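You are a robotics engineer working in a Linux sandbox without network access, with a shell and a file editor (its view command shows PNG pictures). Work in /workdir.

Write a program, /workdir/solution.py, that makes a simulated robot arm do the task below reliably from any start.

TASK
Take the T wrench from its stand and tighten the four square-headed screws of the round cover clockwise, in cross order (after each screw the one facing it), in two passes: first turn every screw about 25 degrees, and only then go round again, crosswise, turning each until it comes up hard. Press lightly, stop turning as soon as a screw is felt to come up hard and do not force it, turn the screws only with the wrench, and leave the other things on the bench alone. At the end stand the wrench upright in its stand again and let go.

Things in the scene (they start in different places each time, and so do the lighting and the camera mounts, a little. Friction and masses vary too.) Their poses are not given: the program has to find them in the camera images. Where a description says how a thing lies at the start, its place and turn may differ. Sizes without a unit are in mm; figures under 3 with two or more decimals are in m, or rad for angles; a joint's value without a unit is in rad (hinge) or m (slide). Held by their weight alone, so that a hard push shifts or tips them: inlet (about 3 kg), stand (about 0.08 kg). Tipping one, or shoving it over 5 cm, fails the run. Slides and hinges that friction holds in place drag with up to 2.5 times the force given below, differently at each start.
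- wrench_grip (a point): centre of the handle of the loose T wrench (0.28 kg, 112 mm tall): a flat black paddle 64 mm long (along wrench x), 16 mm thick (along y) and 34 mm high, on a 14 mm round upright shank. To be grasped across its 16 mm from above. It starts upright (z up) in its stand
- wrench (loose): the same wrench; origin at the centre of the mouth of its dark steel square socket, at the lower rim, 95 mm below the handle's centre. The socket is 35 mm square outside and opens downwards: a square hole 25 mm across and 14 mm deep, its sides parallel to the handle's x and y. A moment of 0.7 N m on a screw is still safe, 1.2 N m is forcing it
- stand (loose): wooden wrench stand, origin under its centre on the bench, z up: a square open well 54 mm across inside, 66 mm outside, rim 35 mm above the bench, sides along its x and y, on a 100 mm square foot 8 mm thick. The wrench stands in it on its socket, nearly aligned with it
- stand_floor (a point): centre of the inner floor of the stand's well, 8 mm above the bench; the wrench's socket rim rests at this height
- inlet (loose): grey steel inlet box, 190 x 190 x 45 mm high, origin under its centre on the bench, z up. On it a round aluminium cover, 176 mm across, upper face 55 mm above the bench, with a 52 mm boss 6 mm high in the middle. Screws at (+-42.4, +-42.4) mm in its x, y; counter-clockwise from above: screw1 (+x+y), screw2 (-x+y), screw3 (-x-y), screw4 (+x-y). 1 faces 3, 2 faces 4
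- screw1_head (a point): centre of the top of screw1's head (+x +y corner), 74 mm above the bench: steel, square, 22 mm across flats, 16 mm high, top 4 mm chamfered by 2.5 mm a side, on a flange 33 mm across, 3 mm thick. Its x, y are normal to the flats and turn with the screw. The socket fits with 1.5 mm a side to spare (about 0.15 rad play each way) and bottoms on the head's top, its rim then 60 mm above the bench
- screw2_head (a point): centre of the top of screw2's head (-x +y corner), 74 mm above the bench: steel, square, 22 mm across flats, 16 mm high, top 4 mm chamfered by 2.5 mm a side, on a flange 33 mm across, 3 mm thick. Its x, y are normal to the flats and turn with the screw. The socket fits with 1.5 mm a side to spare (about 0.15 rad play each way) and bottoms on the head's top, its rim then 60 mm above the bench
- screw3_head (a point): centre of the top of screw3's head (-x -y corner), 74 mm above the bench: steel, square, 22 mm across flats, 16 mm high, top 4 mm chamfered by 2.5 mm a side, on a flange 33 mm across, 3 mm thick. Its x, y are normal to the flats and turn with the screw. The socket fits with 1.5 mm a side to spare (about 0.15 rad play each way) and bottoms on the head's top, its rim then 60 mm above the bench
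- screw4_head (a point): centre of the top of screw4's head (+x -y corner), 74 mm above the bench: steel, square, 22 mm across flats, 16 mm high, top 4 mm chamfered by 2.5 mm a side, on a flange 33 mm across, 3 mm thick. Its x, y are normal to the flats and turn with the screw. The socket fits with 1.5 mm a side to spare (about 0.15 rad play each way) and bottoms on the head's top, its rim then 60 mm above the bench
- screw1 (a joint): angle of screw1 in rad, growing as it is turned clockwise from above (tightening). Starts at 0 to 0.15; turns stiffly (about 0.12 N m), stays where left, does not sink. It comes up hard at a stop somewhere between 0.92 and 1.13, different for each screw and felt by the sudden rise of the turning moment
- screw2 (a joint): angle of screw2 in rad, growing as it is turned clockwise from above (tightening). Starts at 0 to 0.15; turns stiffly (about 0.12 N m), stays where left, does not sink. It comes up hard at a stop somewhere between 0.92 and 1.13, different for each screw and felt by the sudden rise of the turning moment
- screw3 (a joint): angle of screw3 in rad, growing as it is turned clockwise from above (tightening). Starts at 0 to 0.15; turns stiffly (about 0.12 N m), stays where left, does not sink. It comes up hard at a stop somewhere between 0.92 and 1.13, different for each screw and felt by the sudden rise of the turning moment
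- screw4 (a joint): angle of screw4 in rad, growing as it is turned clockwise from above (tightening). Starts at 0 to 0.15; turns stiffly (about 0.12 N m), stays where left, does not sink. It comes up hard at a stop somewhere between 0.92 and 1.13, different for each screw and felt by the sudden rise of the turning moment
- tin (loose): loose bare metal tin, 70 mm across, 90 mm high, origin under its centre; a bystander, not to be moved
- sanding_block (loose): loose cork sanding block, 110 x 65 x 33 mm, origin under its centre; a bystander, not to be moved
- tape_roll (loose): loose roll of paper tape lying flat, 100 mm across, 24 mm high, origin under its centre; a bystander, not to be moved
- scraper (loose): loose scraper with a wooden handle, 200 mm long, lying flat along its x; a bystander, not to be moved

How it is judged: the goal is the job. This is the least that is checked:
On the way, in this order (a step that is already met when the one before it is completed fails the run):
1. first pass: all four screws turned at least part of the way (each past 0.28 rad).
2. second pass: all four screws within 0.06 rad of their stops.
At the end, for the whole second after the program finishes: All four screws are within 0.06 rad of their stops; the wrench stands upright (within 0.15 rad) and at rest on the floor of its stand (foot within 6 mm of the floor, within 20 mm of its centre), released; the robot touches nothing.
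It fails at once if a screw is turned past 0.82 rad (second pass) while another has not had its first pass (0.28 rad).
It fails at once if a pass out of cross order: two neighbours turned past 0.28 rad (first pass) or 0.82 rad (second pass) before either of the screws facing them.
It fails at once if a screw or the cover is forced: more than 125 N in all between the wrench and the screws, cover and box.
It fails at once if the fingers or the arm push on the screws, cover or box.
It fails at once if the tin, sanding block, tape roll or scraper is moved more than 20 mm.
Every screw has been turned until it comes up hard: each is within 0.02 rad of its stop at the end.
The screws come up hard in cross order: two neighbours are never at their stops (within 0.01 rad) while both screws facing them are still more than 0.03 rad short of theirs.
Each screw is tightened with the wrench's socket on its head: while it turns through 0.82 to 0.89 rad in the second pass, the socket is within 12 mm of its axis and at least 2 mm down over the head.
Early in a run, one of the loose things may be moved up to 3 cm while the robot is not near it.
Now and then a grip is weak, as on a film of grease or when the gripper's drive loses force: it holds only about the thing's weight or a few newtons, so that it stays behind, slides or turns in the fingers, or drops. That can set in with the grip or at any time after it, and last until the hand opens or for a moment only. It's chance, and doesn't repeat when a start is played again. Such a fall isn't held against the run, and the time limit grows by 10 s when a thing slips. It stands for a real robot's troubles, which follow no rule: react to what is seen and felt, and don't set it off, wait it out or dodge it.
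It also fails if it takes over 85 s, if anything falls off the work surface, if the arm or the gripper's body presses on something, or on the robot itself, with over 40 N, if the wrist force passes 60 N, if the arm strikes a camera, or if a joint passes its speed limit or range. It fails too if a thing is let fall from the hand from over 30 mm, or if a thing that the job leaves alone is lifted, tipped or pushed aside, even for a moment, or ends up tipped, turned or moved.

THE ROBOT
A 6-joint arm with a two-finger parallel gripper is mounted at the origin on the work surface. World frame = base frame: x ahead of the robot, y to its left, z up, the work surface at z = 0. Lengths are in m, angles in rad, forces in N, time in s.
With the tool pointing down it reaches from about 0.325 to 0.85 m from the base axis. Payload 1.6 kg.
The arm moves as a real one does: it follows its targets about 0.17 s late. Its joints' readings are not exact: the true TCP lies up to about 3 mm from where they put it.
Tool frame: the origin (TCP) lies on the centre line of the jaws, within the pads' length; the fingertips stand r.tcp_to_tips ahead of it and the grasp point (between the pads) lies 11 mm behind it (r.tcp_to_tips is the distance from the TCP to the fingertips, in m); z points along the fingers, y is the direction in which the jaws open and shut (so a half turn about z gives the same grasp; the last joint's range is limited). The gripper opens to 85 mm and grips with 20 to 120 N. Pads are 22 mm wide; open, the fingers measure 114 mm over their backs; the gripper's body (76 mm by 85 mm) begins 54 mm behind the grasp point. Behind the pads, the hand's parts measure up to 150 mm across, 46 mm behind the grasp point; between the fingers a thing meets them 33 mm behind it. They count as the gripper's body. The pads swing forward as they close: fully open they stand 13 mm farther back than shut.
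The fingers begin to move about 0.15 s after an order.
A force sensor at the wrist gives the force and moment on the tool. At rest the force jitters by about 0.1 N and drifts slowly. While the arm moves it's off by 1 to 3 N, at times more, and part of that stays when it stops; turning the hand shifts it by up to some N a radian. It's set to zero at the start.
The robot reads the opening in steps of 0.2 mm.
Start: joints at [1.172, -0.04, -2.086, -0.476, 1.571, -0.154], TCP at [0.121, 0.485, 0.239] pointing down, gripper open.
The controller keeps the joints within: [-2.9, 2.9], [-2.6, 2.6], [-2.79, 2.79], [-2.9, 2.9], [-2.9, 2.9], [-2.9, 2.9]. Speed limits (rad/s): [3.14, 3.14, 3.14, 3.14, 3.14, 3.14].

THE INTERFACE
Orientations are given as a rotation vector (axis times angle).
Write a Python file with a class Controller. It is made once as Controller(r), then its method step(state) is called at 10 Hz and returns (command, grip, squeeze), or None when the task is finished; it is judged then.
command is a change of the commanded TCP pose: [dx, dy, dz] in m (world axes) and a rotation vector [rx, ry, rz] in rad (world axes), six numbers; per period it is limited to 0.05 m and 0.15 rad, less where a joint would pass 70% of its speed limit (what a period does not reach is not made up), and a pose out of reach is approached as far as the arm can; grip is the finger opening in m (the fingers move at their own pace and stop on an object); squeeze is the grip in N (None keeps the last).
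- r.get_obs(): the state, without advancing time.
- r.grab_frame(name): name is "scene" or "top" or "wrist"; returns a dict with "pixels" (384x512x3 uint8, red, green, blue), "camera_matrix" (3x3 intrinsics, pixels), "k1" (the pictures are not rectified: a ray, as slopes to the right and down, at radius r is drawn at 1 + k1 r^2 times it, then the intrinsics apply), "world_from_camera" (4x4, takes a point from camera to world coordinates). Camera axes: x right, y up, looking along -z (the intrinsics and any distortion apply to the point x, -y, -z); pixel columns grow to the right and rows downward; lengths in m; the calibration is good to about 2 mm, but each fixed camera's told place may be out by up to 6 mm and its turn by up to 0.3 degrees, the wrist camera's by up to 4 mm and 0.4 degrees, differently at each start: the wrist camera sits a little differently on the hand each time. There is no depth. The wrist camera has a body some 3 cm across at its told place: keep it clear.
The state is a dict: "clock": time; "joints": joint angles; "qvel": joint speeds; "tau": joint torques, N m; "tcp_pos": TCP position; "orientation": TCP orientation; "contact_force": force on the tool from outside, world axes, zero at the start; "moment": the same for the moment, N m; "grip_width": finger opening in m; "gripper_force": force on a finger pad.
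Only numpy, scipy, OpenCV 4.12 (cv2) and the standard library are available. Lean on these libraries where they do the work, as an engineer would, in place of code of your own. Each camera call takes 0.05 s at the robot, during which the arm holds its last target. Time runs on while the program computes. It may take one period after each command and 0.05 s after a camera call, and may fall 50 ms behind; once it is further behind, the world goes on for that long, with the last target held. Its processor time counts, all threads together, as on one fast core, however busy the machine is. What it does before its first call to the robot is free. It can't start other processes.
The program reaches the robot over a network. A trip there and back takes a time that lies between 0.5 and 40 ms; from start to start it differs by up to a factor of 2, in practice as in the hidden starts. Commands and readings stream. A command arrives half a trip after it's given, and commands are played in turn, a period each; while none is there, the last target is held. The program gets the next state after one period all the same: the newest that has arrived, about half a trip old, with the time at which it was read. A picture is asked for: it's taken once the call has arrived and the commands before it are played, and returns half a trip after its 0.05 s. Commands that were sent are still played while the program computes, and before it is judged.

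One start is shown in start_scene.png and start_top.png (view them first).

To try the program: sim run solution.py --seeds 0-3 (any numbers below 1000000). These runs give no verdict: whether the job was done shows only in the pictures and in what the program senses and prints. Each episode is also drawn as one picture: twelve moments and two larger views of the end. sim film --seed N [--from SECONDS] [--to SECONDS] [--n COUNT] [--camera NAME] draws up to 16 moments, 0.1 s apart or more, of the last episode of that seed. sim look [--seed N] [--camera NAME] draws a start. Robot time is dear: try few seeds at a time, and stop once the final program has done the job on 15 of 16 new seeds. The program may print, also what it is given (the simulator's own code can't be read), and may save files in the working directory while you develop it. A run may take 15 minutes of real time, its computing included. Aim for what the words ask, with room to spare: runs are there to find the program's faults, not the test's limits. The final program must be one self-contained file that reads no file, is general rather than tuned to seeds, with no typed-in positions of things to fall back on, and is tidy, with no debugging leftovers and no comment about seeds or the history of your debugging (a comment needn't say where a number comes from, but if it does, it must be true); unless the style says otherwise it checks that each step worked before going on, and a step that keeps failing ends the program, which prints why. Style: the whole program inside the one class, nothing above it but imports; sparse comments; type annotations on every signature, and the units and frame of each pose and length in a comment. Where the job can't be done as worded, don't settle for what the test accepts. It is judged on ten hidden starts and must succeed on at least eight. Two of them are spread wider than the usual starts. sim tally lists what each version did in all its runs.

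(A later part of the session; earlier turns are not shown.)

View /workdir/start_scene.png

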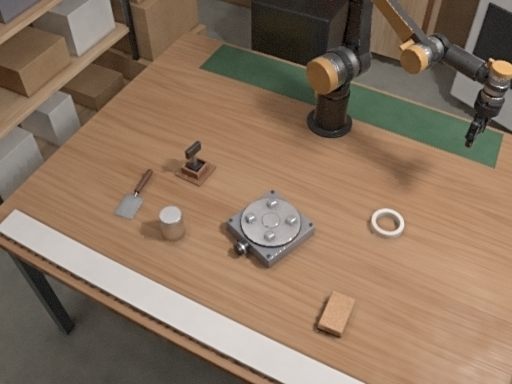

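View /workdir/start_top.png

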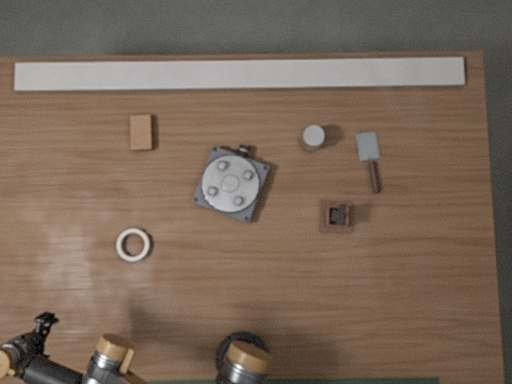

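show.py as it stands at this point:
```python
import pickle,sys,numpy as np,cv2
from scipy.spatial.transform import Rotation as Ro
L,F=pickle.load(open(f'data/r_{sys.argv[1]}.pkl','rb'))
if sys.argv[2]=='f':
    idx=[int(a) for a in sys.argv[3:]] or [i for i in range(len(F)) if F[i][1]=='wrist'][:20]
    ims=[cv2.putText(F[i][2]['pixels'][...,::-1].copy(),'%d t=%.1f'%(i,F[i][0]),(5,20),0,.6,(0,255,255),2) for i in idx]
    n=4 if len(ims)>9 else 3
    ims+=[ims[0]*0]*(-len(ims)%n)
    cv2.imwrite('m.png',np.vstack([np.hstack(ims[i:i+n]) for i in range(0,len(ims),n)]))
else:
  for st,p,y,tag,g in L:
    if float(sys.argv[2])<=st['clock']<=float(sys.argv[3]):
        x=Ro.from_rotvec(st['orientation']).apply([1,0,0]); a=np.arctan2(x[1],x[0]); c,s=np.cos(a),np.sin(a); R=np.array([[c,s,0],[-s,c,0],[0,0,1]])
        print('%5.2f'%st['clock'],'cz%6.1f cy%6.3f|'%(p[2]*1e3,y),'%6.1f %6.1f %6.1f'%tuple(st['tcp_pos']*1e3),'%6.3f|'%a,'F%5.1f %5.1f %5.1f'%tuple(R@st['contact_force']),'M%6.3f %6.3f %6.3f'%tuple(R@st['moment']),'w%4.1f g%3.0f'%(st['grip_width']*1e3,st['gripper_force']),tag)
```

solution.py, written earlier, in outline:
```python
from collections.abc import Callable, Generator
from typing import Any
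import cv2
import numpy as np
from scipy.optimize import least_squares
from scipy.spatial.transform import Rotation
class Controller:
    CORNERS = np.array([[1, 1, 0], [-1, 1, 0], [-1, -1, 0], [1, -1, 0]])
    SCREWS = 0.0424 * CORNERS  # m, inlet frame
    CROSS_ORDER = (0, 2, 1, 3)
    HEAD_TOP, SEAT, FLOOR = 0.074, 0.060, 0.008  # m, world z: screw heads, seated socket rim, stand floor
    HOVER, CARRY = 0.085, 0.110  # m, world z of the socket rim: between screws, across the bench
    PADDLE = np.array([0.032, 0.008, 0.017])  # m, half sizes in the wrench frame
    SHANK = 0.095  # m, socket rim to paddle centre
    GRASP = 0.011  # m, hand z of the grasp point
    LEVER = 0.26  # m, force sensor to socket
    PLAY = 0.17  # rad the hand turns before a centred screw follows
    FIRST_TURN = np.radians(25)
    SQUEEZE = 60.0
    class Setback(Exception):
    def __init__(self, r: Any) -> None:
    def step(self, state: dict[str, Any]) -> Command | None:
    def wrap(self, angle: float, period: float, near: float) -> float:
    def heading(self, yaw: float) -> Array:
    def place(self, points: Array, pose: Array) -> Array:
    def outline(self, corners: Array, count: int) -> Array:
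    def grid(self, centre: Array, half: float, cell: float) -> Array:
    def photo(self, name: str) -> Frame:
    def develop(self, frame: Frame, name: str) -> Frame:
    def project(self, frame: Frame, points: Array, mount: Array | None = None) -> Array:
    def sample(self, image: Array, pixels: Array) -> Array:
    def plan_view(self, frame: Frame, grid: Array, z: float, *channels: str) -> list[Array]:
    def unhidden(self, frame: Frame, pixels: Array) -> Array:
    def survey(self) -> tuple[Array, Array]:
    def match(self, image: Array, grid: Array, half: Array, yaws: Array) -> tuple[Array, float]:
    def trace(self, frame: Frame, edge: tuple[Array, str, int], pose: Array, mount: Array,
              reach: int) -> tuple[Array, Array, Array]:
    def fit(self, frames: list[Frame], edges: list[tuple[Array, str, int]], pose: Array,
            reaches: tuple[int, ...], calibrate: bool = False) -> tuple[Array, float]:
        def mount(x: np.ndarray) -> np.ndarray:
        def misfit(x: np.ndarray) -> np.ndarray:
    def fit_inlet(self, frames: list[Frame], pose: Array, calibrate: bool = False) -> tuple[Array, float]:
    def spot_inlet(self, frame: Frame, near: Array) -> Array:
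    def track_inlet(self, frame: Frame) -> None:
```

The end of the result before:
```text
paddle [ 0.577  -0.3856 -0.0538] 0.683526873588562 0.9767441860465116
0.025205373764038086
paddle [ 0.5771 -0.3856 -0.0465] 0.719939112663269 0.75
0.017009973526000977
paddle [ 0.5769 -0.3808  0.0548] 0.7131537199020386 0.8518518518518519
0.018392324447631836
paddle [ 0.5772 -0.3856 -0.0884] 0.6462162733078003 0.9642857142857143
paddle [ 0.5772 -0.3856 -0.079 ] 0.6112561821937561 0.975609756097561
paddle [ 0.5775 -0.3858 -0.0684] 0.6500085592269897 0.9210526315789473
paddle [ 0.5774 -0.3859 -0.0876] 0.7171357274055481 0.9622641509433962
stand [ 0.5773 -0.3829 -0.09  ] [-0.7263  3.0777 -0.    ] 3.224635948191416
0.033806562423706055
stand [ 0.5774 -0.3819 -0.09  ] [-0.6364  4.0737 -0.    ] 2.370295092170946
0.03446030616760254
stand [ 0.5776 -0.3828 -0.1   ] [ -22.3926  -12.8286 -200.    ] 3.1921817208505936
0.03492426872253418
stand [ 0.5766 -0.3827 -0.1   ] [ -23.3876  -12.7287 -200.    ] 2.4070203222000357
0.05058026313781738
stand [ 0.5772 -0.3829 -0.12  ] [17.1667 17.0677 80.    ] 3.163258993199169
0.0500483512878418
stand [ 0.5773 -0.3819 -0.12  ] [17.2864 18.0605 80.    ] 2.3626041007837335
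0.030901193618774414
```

```bash
cd /workdir; cat > go.sh <<'E'
cat solution.py $2 devwrap.py > dev.py; sim run dev.py --seeds $1
E
bash go.sh 2-5
```

```text
seed 2: ran (60.13 s)
  peaks (forces smoothed over 0.04 s; joint_speed as a share of its limit): {'wrist_N': 9.82, 'joint_speed': 0.47}
  printed:
    5.0 calibrated [ 0.6054  0.0138 -0.1384] 0.9682 [0.1705 0.4425 3.8762 2.1402 6.0401 2.8471] [0.07 0.07 0.06 0.02]
    6.6 paddle [ 0.4888 -0.2386  2.5468] 0.6464 0.7903
    7.4 paddle [ 0.4886 -0.2389  2.5496] 0.6774 0.9344
    11.9 inlet [-0.2936  0.7914  1.1326] 0.97
    13.3 seat 0 0.0615 [0. 0.]
    14.5 turned 0 0.4851 0.2866 0.2898 [-0.9685  0.0464]
    16.5 inlet [ 0.5139 -1.3232 -2.1618] 0.9295
    17.9 seat 2 0.0615 [0. 0.]
    19.1 turned 2 0.4772 0.2064 0.2116 [-0.4859 -0.176 ]
    21.0 inlet [-0.8459  0.3119 -0.3313] 0.9753
    22.4 seat 1 0.0615 [0. 0.]
    23.6 turned 1 0.4876 0.2713 0.2743 [-0.7216  0.0348]
    25.6 inlet [1.0997 0.6921 0.042 ] 0.9714
    27.1 seat 3 0.0615 [0. 0.]
    28.2 turned 3 0.4363 0.1634 0.1657 [-0.9581 -1.3399]
    30.1 inlet [-0.5877  0.2087  0.0624] 0.8962
    31.6 seat 0 0.0615 [0. 0.]
    33.6 turned 0 0.9957 0.4453 0.302 [ 1.1436 -0.049 ]
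    35.7 inlet [ 0.1525 -1.0384 -1.1251] 0.8815
    37.2 seat 2 0.0615 [0. 0.]
    39.6 turned 2 1.0345 0.3301 0.2047 [ 0.1489 -0.2954]
    41.5 inlet [-0.4211  0.0689  0.7025] 0.9856
    43.0 seat 1 0.0615 [0. 0.]
    45.9 turned 1 1.0992 0.4482 0.275 [ 0.7055 -0.0715]
    48.0 inlet [ 1.1628  0.6908 -3.3414] 0.9082
    49.5 seat 3 0.0615 [0. 0.]
    52.8 turned 3 1.1388 0.3076 0.1531 [-1.1936 -0.0677]
    55.5 stand [ 0.4899 -0.2407 -0.472 ] [  1.3267  -1.8    120.    ] 3.9275
    57.4 put 0.007
    58.8 paddle [ 0.4923 -0.2405  2.6717] 0.6855 0.6744
    LOG data/r_a7f5.pkl
seed 3: ran (60.16 s)
  peaks (forces smoothed over 0.04 s; joint_speed as a share of its limit): {'wrist_N': 5.02, 'joint_speed': 0.47}
  printed:
    5.0 calibrated [ 0.5597 -0.047   0.2108] 0.9713 [-0.4994 -1.0809  1.0733 -0.2306 -0.8987 -0.2777] [0.08 0.12 0.01 0.1 ]
    6.6 paddle [ 0.4836 -0.3217  2.8536] 0.6623 0.6667
    7.4 paddle [ 0.4835 -0.3223  2.7992] 0.6573 0.7586
    12.0 inlet [ 1.3332  0.9325 -0.7077] 0.6226
    13.4 seat 0 0.0615 [0. 0.]
    14.6 turned 0 0.4958 0.2517 0.2602 [-1.7296 -0.2167]
    16.6 inlet [-0.9054 -1.2287  0.0879] 0.9809
    18.1 seat 2 0.0615 [0. 0.]
    19.2 turned 2 0.427 0.1476 0.1647 [ 0.5141 -0.199 ]
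    21.1 inlet [-0.9596  0.0079  0.0382] 0.9608
    22.6 seat 1 0.0615 [0. 0.]
    23.8 turned 1 0.5369 0.1997 0.2021 [0.7002 0.0312]
    25.7 inlet [2.5759 1.0622 4.0207] 0.7212
    27.2 seat 3 0.0615 [-0.0387 -0.0081]
    28.4 turned 3 0.5162 0.2108 0.2031 [-1.9    -1.2795]
    30.2 inlet [-1.9753 -0.0612 -4.7291] 0.7064
    31.7 seat 0 0.0615 [0. 0.]
    33.8 turned 0 0.9957 0.3931 0.2585 [-0.2143 -0.1076]
    35.8 inlet [ 0.2652 -0.9776  0.6077] 0.9552
    37.3 seat 2 0.0615 [0. 0.]
    39.9 turned 2 1.047 0.373 0.1576 [ 0.6954 -0.372 ]
    41.8 inlet [-0.7062 -0.134   0.1895] 0.9559
    43.3 seat 1 0.0615 [0. 0.]
    46.1 turned 1 1.0993 0.3928 0.1976 [ 0.5384 -0.1126]
    48.1 inlet [1.3705 1.0483 0.2038] 0.91
    49.6 seat 3 0.0615 [0. 0.]
    52.8 turned 3 1.1387 0.3122 0.1754 [ 0.2548 -0.5862]
    55.5 stand [ 0.4823 -0.3198 -0.3424] [-1.2124  2.5554 -0.    ] 3.5725
    57.4 put 0.007
    58.8 paddle [ 0.4827 -0.3202  2.8006] 0.6561 0.9153
    LOG data/r_93fb.pkl
seed 4: ran (60.71 s)
  peaks (forces smoothed over 0.04 s; joint_speed as a share of its limit): {'wrist_N': 9.87, 'joint_speed': 0.47}
  printed:
    4.9 calibrated [ 0.5604 -0.0117  1.1779] 0.9377 [-0.2463 -3.0594  6.0143  0.607   0.4578 -1.879 ] [0.14 0.05 0.02 0.07]
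    6.5 paddle [ 0.6175 -0.2793  2.785 ] 0.6798 0.9483
    7.3 paddle [ 0.6175 -0.279   2.8162] 0.666 0.8667
    12.1 inlet [-0.0302  0.0407  5.264 ] 0.8738
    13.5 seat 0 0.0615 [0. 0.]
    14.7 turned 0 0.5564 0.2634 0.2699 [-0.9122  0.0712]
    16.7 inlet [ 0.4692  0.2293 -5.4774] 0.9012
    18.1 seat 2 0.0615 [0. 0.]
    19.3 turned 2 0.4376 0.2719 0.2901 [-0.9407 -0.5611]
    21.2 inlet [-0.0932 -0.6222  1.2235] 0.9634
    22.6 seat 1 0.0615 [0. 0.]
    23.8 turned 1 0.467 0.1797 0.2035 [-0.9095  0.229 ]
    25.8 inlet [-0.4899  0.8035  3.5725] 0.7757
    27.2 seat 3 0.0615 [0. 0.]
    28.4 turned 3 0.4879 0.1238 0.1262 [-0.4173  0.0611]
    30.3 inlet [-0.0811 -0.3063 -6.0803] 0.8509
    31.7 seat 0 0.0615 [0. 0.]
    34.6 turned 0 1.1115 0.3802 0.2458 [-0.4509 -0.337 ]
    36.8 inlet [  0.8929   0.0495 -14.6058] 0.9424
    38.2 seat 2 0.0615 [0. 0.]
    41.8 turned 2 1.1645 0.4074 0.283 [-1.6956 -0.2659]
    43.9 inlet [ -0.4465  -0.4264 -18.4528] 0.9635
    45.4 seat 1 0.0615 [0. 0.]
    47.9 turned 1 1.0434 0.3626 0.1922 [-0.2742 -0.1325]
    49.9 inlet [-0.228   1.1685  3.0424] 0.8738
    51.4 seat 3 0.0615 [0. 0.]
    53.4 turned 3 0.9831 0.2962 0.139 [-0.0281 -0.0052]
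    56.1 stand [ 0.6156 -0.2784 -0.3253] [-1.8951  0.6393 -0.    ] 3.1512
    58.0 put 0.007
    59.4 paddle [ 0.6161 -0.2789  2.8138] 0.6791 0.871
    LOG data/r_7504.pkl
seed 5: ran (61.22 s)
  peaks (forces smoothed over 0.04 s; joint_speed as a share of its limit): {'wrist_N': 5.69, 'joint_speed': 0.49}
  printed:
    4.3 calibrated [0.4723 0.1427 1.4355] 0.92 [-0.8887 -4.2863  4.5654 -2.2985  2.3833 10.2514] [0.13 0.13 0.01 0.04]
    6.1 paddle [ 0.4035 -0.1981  2.5686] 0.6737 0.8814
    7.2 paddle [ 0.4039 -0.1993  2.6833] 0.6462 0.4878
    12.5 inlet [ 0.1468  1.8258 -6.4199] 0.7019
    13.9 seat 0 0.0615 [0. 0.]
    15.1 turned 0 0.5471 0.1802 0.1758 [-0.1169 -1.4944]
    17.1 inlet [-0.0586 -1.8082  5.7996] 0.963
    18.5 seat 2 0.0615 [0. 0.]
    19.7 turned 2 0.428 0.1326 0.1447 [1.1948 0.0116]
    21.6 inlet [ 0.0014 -0.2285 -3.9066] 0.9463
    23.0 seat 1 0.0615 [0. 0.]
    24.2 turned 1 0.5484 0.12 0.1371 [1.3386 0.1184]
    26.2 inlet [-0.065   1.6615  0.2337] 0.8624
    27.6 seat 3 0.0615 [0. 0.]
    28.8 turned 3 0.4574 0.2969 0.2866 [0.3316 0.0569]
    30.7 inlet [-0.372  -0.9467  0.351 ] 0.8803
    32.1 seat 0 0.0615 [0. 0.]
    34.9 turned 0 1.0982 0.3685 0.1755 [ 0.9659 -1.2443]
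    37.1 inlet [ 0.3155 -0.5129  3.6648] 0.8777
    38.5 seat 2 0.0615 [0. 0.]
    41.9 turned 2 1.1384 0.2507 0.1307 [ 1.2704 -0.034 ]
    43.9 inlet [ 0.2429 -0.095  -1.8327] 0.9542
    45.4 seat 1 0.0615 [0. 0.]
    47.8 turned 1 1.0475 0.3304 0.1309 [1.0502 0.0393]
    49.8 inlet [-0.3581  0.7738 -2.3024] 0.9712
    51.3 seat 3 0.0615 [0. 0.]
    53.6 turned 3 1.0087 0.4407 0.2605 [ 0.7923 -0.0148]
    56.6 stand [ 0.4048 -0.202  -0.4583] [ 0.9088 -2.6785 -0.    ] 3.6485
    58.5 put 0.007
    59.9 paddle [ 0.406  -0.2042  2.8361] 0.6446 0.5263
    LOG data/r_7261.pkl
seed 2 drawn, picture: /workdir/pics/film_19_2.png
seed 3 drawn, picture: /workdir/pics/film_19_3.png
seed 4 drawn, picture: /workdir/pics/film_19_4.png
seed 5 drawn, picture: /workdir/pics/film_19_5.png
4 run
```

```bash
cd /workdir; cat > t6.py <<'E'
import pickle,numpy as np,cv2,time
from solution import *
np.set_printoptions(precision=2,suppress=True,linewidth=150)
c=Controller(None); c.note=print
ims=[]
for nm in ('a7f5','93fb','7504','7261'):
    L,F=pickle.load(open(f'data/r_{nm}.pkl','rb')); c.mount=F[-1][4]
    mz=np.array([s['moment'][2] for s,*_ in L]); t=np.array([s['clock'] for s,*_ in L])
    print(nm,'peak Mz',[round(mz[(t>a)&(t<a+6)].max(),2) for a in (30,36,42,48)])
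    fs=[c.develop(F[i][2],'wrist') for i in (3,4)]
    near=F[3][3]['tcp_pos'][:2]
    c.inlet,q=c.fit_inlet(fs,c.spot_inlet(fs[1],near),True)
    out=[]
    for k in range(4):
        a=c.head_angle(fs,k,np.arange(-.05,.2,.01))
        lines=np.array([[c.outline((half+0.0004*j)*c.CORNERS+[0,0,z],9)[:,0] for j in range(-2,3)] for half,z in ((0.0085,.074),(0.011,.070))])
        d=c.grid(np.zeros(2),.0016,.0001).reshape(-1,2)
        P=c.place(np.array([c.place(lines,np.r_[c.SCREWS[k,:2]+e,-a]) for e in d]),c.inlet); sc=0
        for f in fs:
            g=c.sample(f['grey'],c.project(f,P.reshape(-1,36,3))); s=abs(np.diff(g.reshape(len(d),2,5,4,9).mean(-1),axis=2)).sum((1,2,3)); sc=sc+s/s.mean()
        out.append(d[sc.argmax()]*c.CORNERS[k,:2]*1e3)
    print(np.ravel(out),np.mean(out))
    for i in (9,):
        c.holding=True; f=c.develop(F[i][2],'wrist'); c.holding=False
        im=cv2.resize(f['pixels'][...,::-1],None,fx=3,fy=3,interpolation=cv2.INTER_CUBIC)
        an=np.arange(96)*2*np.pi/96
        pts=np.vstack([c.outline(.095*c.CORNERS+[0,0,.045],24)[:,0],np.c_[.088*c.heading(an).T,np.full(96,.055)]])
        uv=c.project(f,c.place(pts,c.inlet))
        for u,ok in zip(uv,c.unhidden(f,uv)): cv2.circle(im,tuple(np.round(u*3+1).astype(int).tolist()),2,(0,0,255) if ok else (255,0,0),-1)
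        ims.append(im[250:1050,450:1400])
cv2.imwrite('m.png',np.vstack([np.hstack(ims[:2]),np.hstack(ims[2:])]))
E
python3 t6.py; python3 show.py 7504 33.6 35.6;  python3 show.py a7f5 44.9 46.9
```

View /workdir/m.png

```text
a7f5 peak Mz [np.float64(0.44), np.float64(0.36), np.float64(0.44), np.float64(0.34)]
[-1.6 -0.7 -0.6 -1.  -0.5  0.3 -1.6 -0. ] -0.7125
93fb peak Mz [np.float64(0.42), np.float64(0.4), np.float64(0.41), np.float64(0.33)]
[ 0.4 -0.3 -0.4 -0.9 -0.6 -0.7 -0.1 -0.4] -0.375
7504 peak Mz [np.float64(0.4), np.float64(0.43), np.float64(0.41), np.float64(0.32)]
[-0.7  0.3  1.6  1.3  1.5  1.6 -1.  -0.4] 0.5250000000000001
7261 peak Mz [np.float64(0.39), np.float64(0.3), np.float64(0.35), np.float64(0.5)]
[-1.6  1.6 -0.6  1.5 -0.4 -0.1 -0.5  0.3] 0.024999999999999994
33.64 cz 146.5 cy-0.010|  536.1   43.6  145.9  0.023| F  2.7   1.0  -9.4 M 0.000 -0.556  0.256 w15.4 g 59 turn/send
33.74 cz 146.5 cy-0.023|  536.4   43.6  146.0  0.010| F  0.2   1.3  -8.3 M-0.036 -0.003  0.264 w15.4 g 59 turn/send
33.84 cz 146.5 cy-0.036|  536.7   43.7  146.0 -0.003| F -1.8   1.2  -6.9 M-0.114  0.626  0.251 w15.4 g 59 turn/send
33.94 cz 146.5 cy-0.049|  536.9   43.8  146.0 -0.015| F -1.1   0.9  -7.7 M-0.129  0.436  0.253 w15.4 g 59 turn/send
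34.04 cz 146.5 cy-0.062|  537.0   43.8  145.9 -0.028| F -1.8   1.1  -7.3 M-0.115  0.551  0.245 w15.4 g 59 turn/send
34.14 cz 146.5 cy-0.075|  537.0   43.8  146.0 -0.041| F -1.8   0.8  -7.3 M-0.129  0.553  0.257 w15.4 g 59 turn/send
34.24 cz 146.5 cy-0.088|  537.0   43.9  146.0 -0.054| F -1.7   0.8  -7.2 M-0.140  0.552  0.247 w15.4 g 59 turn/send
34.34 cz 146.5 cy-0.101|  537.0   43.9  146.0 -0.067| F -2.0   1.0  -7.5 M-0.128  0.568  0.247 w15.4 g 59 turn/send
34.44 cz 146.5 cy-0.114|  537.1   43.9  146.0 -0.080| F -1.5   1.2  -9.6 M-0.080  0.421  0.238 w15.4 g 59 turn/send
34.54 cz 146.5 cy-0.127|  537.2   44.1  146.2 -0.092| F -0.5   0.8  -9.9 M-0.124  0.171  0.323 w15.4 g 59 turn/send
34.64 cz 146.5 cy-0.077|  537.4   44.1  146.3 -0.105| F  0.1   1.5  -9.7 M 0.021  0.029  0.388 w15.4 g 59 turn/move/send
34.74 cz 146.5 cy 0.015|  537.4   44.2  146.3 -0.112| F  0.8   1.9  -9.1 M 0.059 -0.155  0.397 w15.4 g 59 turn/move/send
34.84 cz 146.5 cy 0.065|  537.4   44.2  146.5 -0.087| F -0.6   1.7  -6.4 M 0.026  0.086  0.115 w15.4 g 59 turn/move/send
34.94 cz 146.5 cy 0.065|  537.7   44.2  147.0 -0.029| F -1.2   1.7  -2.7 M 0.069  0.331 -0.004 w15.4 g 60 turn/move/wait/send
35.04 cz 150.1 cy 0.065|  537.9   44.5  147.3  0.023| F  0.4   1.8  -2.7 M 0.061  0.054 -0.007 w15.4 g 60 withdraw/move/send
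35.14 cz 158.1 cy 0.065|  538.0   44.4  147.7  0.049| F  0.0   2.0  -2.8 M 0.044  0.004 -0.019 w15.4 g 60 withdraw/move/send
35.24 cz 166.1 cy 0.065|  536.7   44.2  149.0  0.059| F  0.2   1.3  -3.8 M 0.027  0.028 -0.005 w15.4 g 60 withdraw/move/send
35.34 cz 169.7 cy 0.065|  536.5   43.9  154.2  0.062| F  0.1   1.4  -3.9 M 0.032 -0.015 -0.007 w15.4 g 60 withdraw/move/send
35.44 cz 169.7 cy 0.065|  536.9   43.7  161.4  0.064| F  0.2   1.4  -2.4 M 0.045 -0.011 -0.011 w15.4 g 60 withdraw/move/wait/send
35.54 cz 169.7 cy 0.093|  537.0   43.6  166.6  0.064| F  0.2   1.5  -2.3 M 0.042 -0.008 -0.017 w15.4 g 60 seat/move/send
44.97 cz 146.2 cy-1.326|  568.7   62.0  145.7 -1.293| F  0.4   0.3  -2.9 M 0.418 -0.142  0.261 w15.2 g 60 turn/send
45.07 cz 146.2 cy-1.339|  568.7   62.0  145.7 -1.306| F -0.0   0.8  -3.2 M 0.440 -0.144  0.270 w15.2 g 60 turn/send
45.17 cz 146.2 cy-1.352|  568.7   62.0  145.7 -1.319| F  0.2   0.8  -3.1 M 0.469 -0.139  0.263 w15.2 g 60 turn/send
45.27 cz 146.2 cy-1.365|  568.7   62.0  145.7 -1.332| F  0.2   0.4  -3.2 M 0.489 -0.139  0.258 w15.2 g 60 turn/send
45.37 cz 146.2 cy-1.378|  568.7   62.0  145.7 -1.345| F -0.1   0.9  -3.4 M 0.505 -0.143  0.258 w15.2 g 60 turn/send
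45.47 cz 146.2 cy-1.391|  568.7   62.0  145.7 -1.358| F  0.1   0.8  -4.0 M 0.548 -0.134  0.255 w15.2 g 60 turn/send
45.57 cz 146.2 cy-1.404|  568.8   62.0  145.8 -1.371| F  0.5   1.2  -5.3 M 0.508 -0.132  0.258 w15.2 g 60 turn/send
45.67 cz 146.2 cy-1.417|  568.8   62.0  145.8 -1.384| F  0.5   0.5  -7.2 M 0.414 -0.099  0.266 w15.2 g 60 turn/send
45.77 cz 146.2 cy-1.430|  568.9   62.0  145.8 -1.397| F -0.2  -0.7  -7.1 M 0.067 -0.023  0.341 w15.2 g 60 turn/send
45.87 cz 146.2 cy-1.381|  569.1   62.0  145.9 -1.409| F -0.6  -3.1  -5.1 M-0.476  0.063  0.438 w15.2 g 60 turn/move/send
45.97 cz 146.2 cy-1.289|  569.4   62.1  145.9 -1.416| F -0.5  -2.2  -5.6 M-0.255  0.050  0.407 w15.2 g 60 turn/move/send
46.07 cz 146.2 cy-1.239|  569.5   62.1  145.9 -1.391| F -0.7  -4.0  -3.6 M-0.669  0.147  0.102 w15.2 g 60 turn/move/send
46.17 cz 146.2 cy-1.239|  569.7   62.1  146.1 -1.334| F -0.8  -3.0  -2.1 M-0.525  0.118  0.007 w15.2 g 60 turn/move/wait/send
46.27 cz 149.9 cy-1.239|  570.0   62.0  146.4 -1.282| F -0.4  -1.9  -3.1 M-0.216  0.042 -0.001 w15.2 g 60 withdraw/move/send
46.37 cz 157.9 cy-1.239|  570.2   62.0  146.6 -1.256| F -0.5  -1.8  -2.6 M-0.233  0.042  0.000 w15.2 g 60 withdraw/move/send
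46.47 cz 166.0 cy-1.239|  569.9   62.0  147.8 -1.246| F  0.2  -0.9  -3.1 M 0.001  0.015 -0.011 w15.2 g 60 withdraw/move/send
46.57 cz 169.7 cy-1.239|  570.0   61.7  153.5 -1.242| F -0.2  -1.5  -3.7 M 0.018 -0.001 -0.002 w15.2 g 60 withdraw/move/send
46.67 cz 169.7 cy-1.239|  570.3   61.6  161.0 -1.241| F -0.4  -1.2  -2.4 M 0.020 -0.008 -0.017 w15.2 g 60 withdraw/move/wait/send
46.77 cz 169.7 cy-1.212|  570.3   61.6  166.4 -1.241| F -0.6  -1.4  -2.0 M 0.021 -0.008 -0.007 w15.2 g 60 seat/move/send
```

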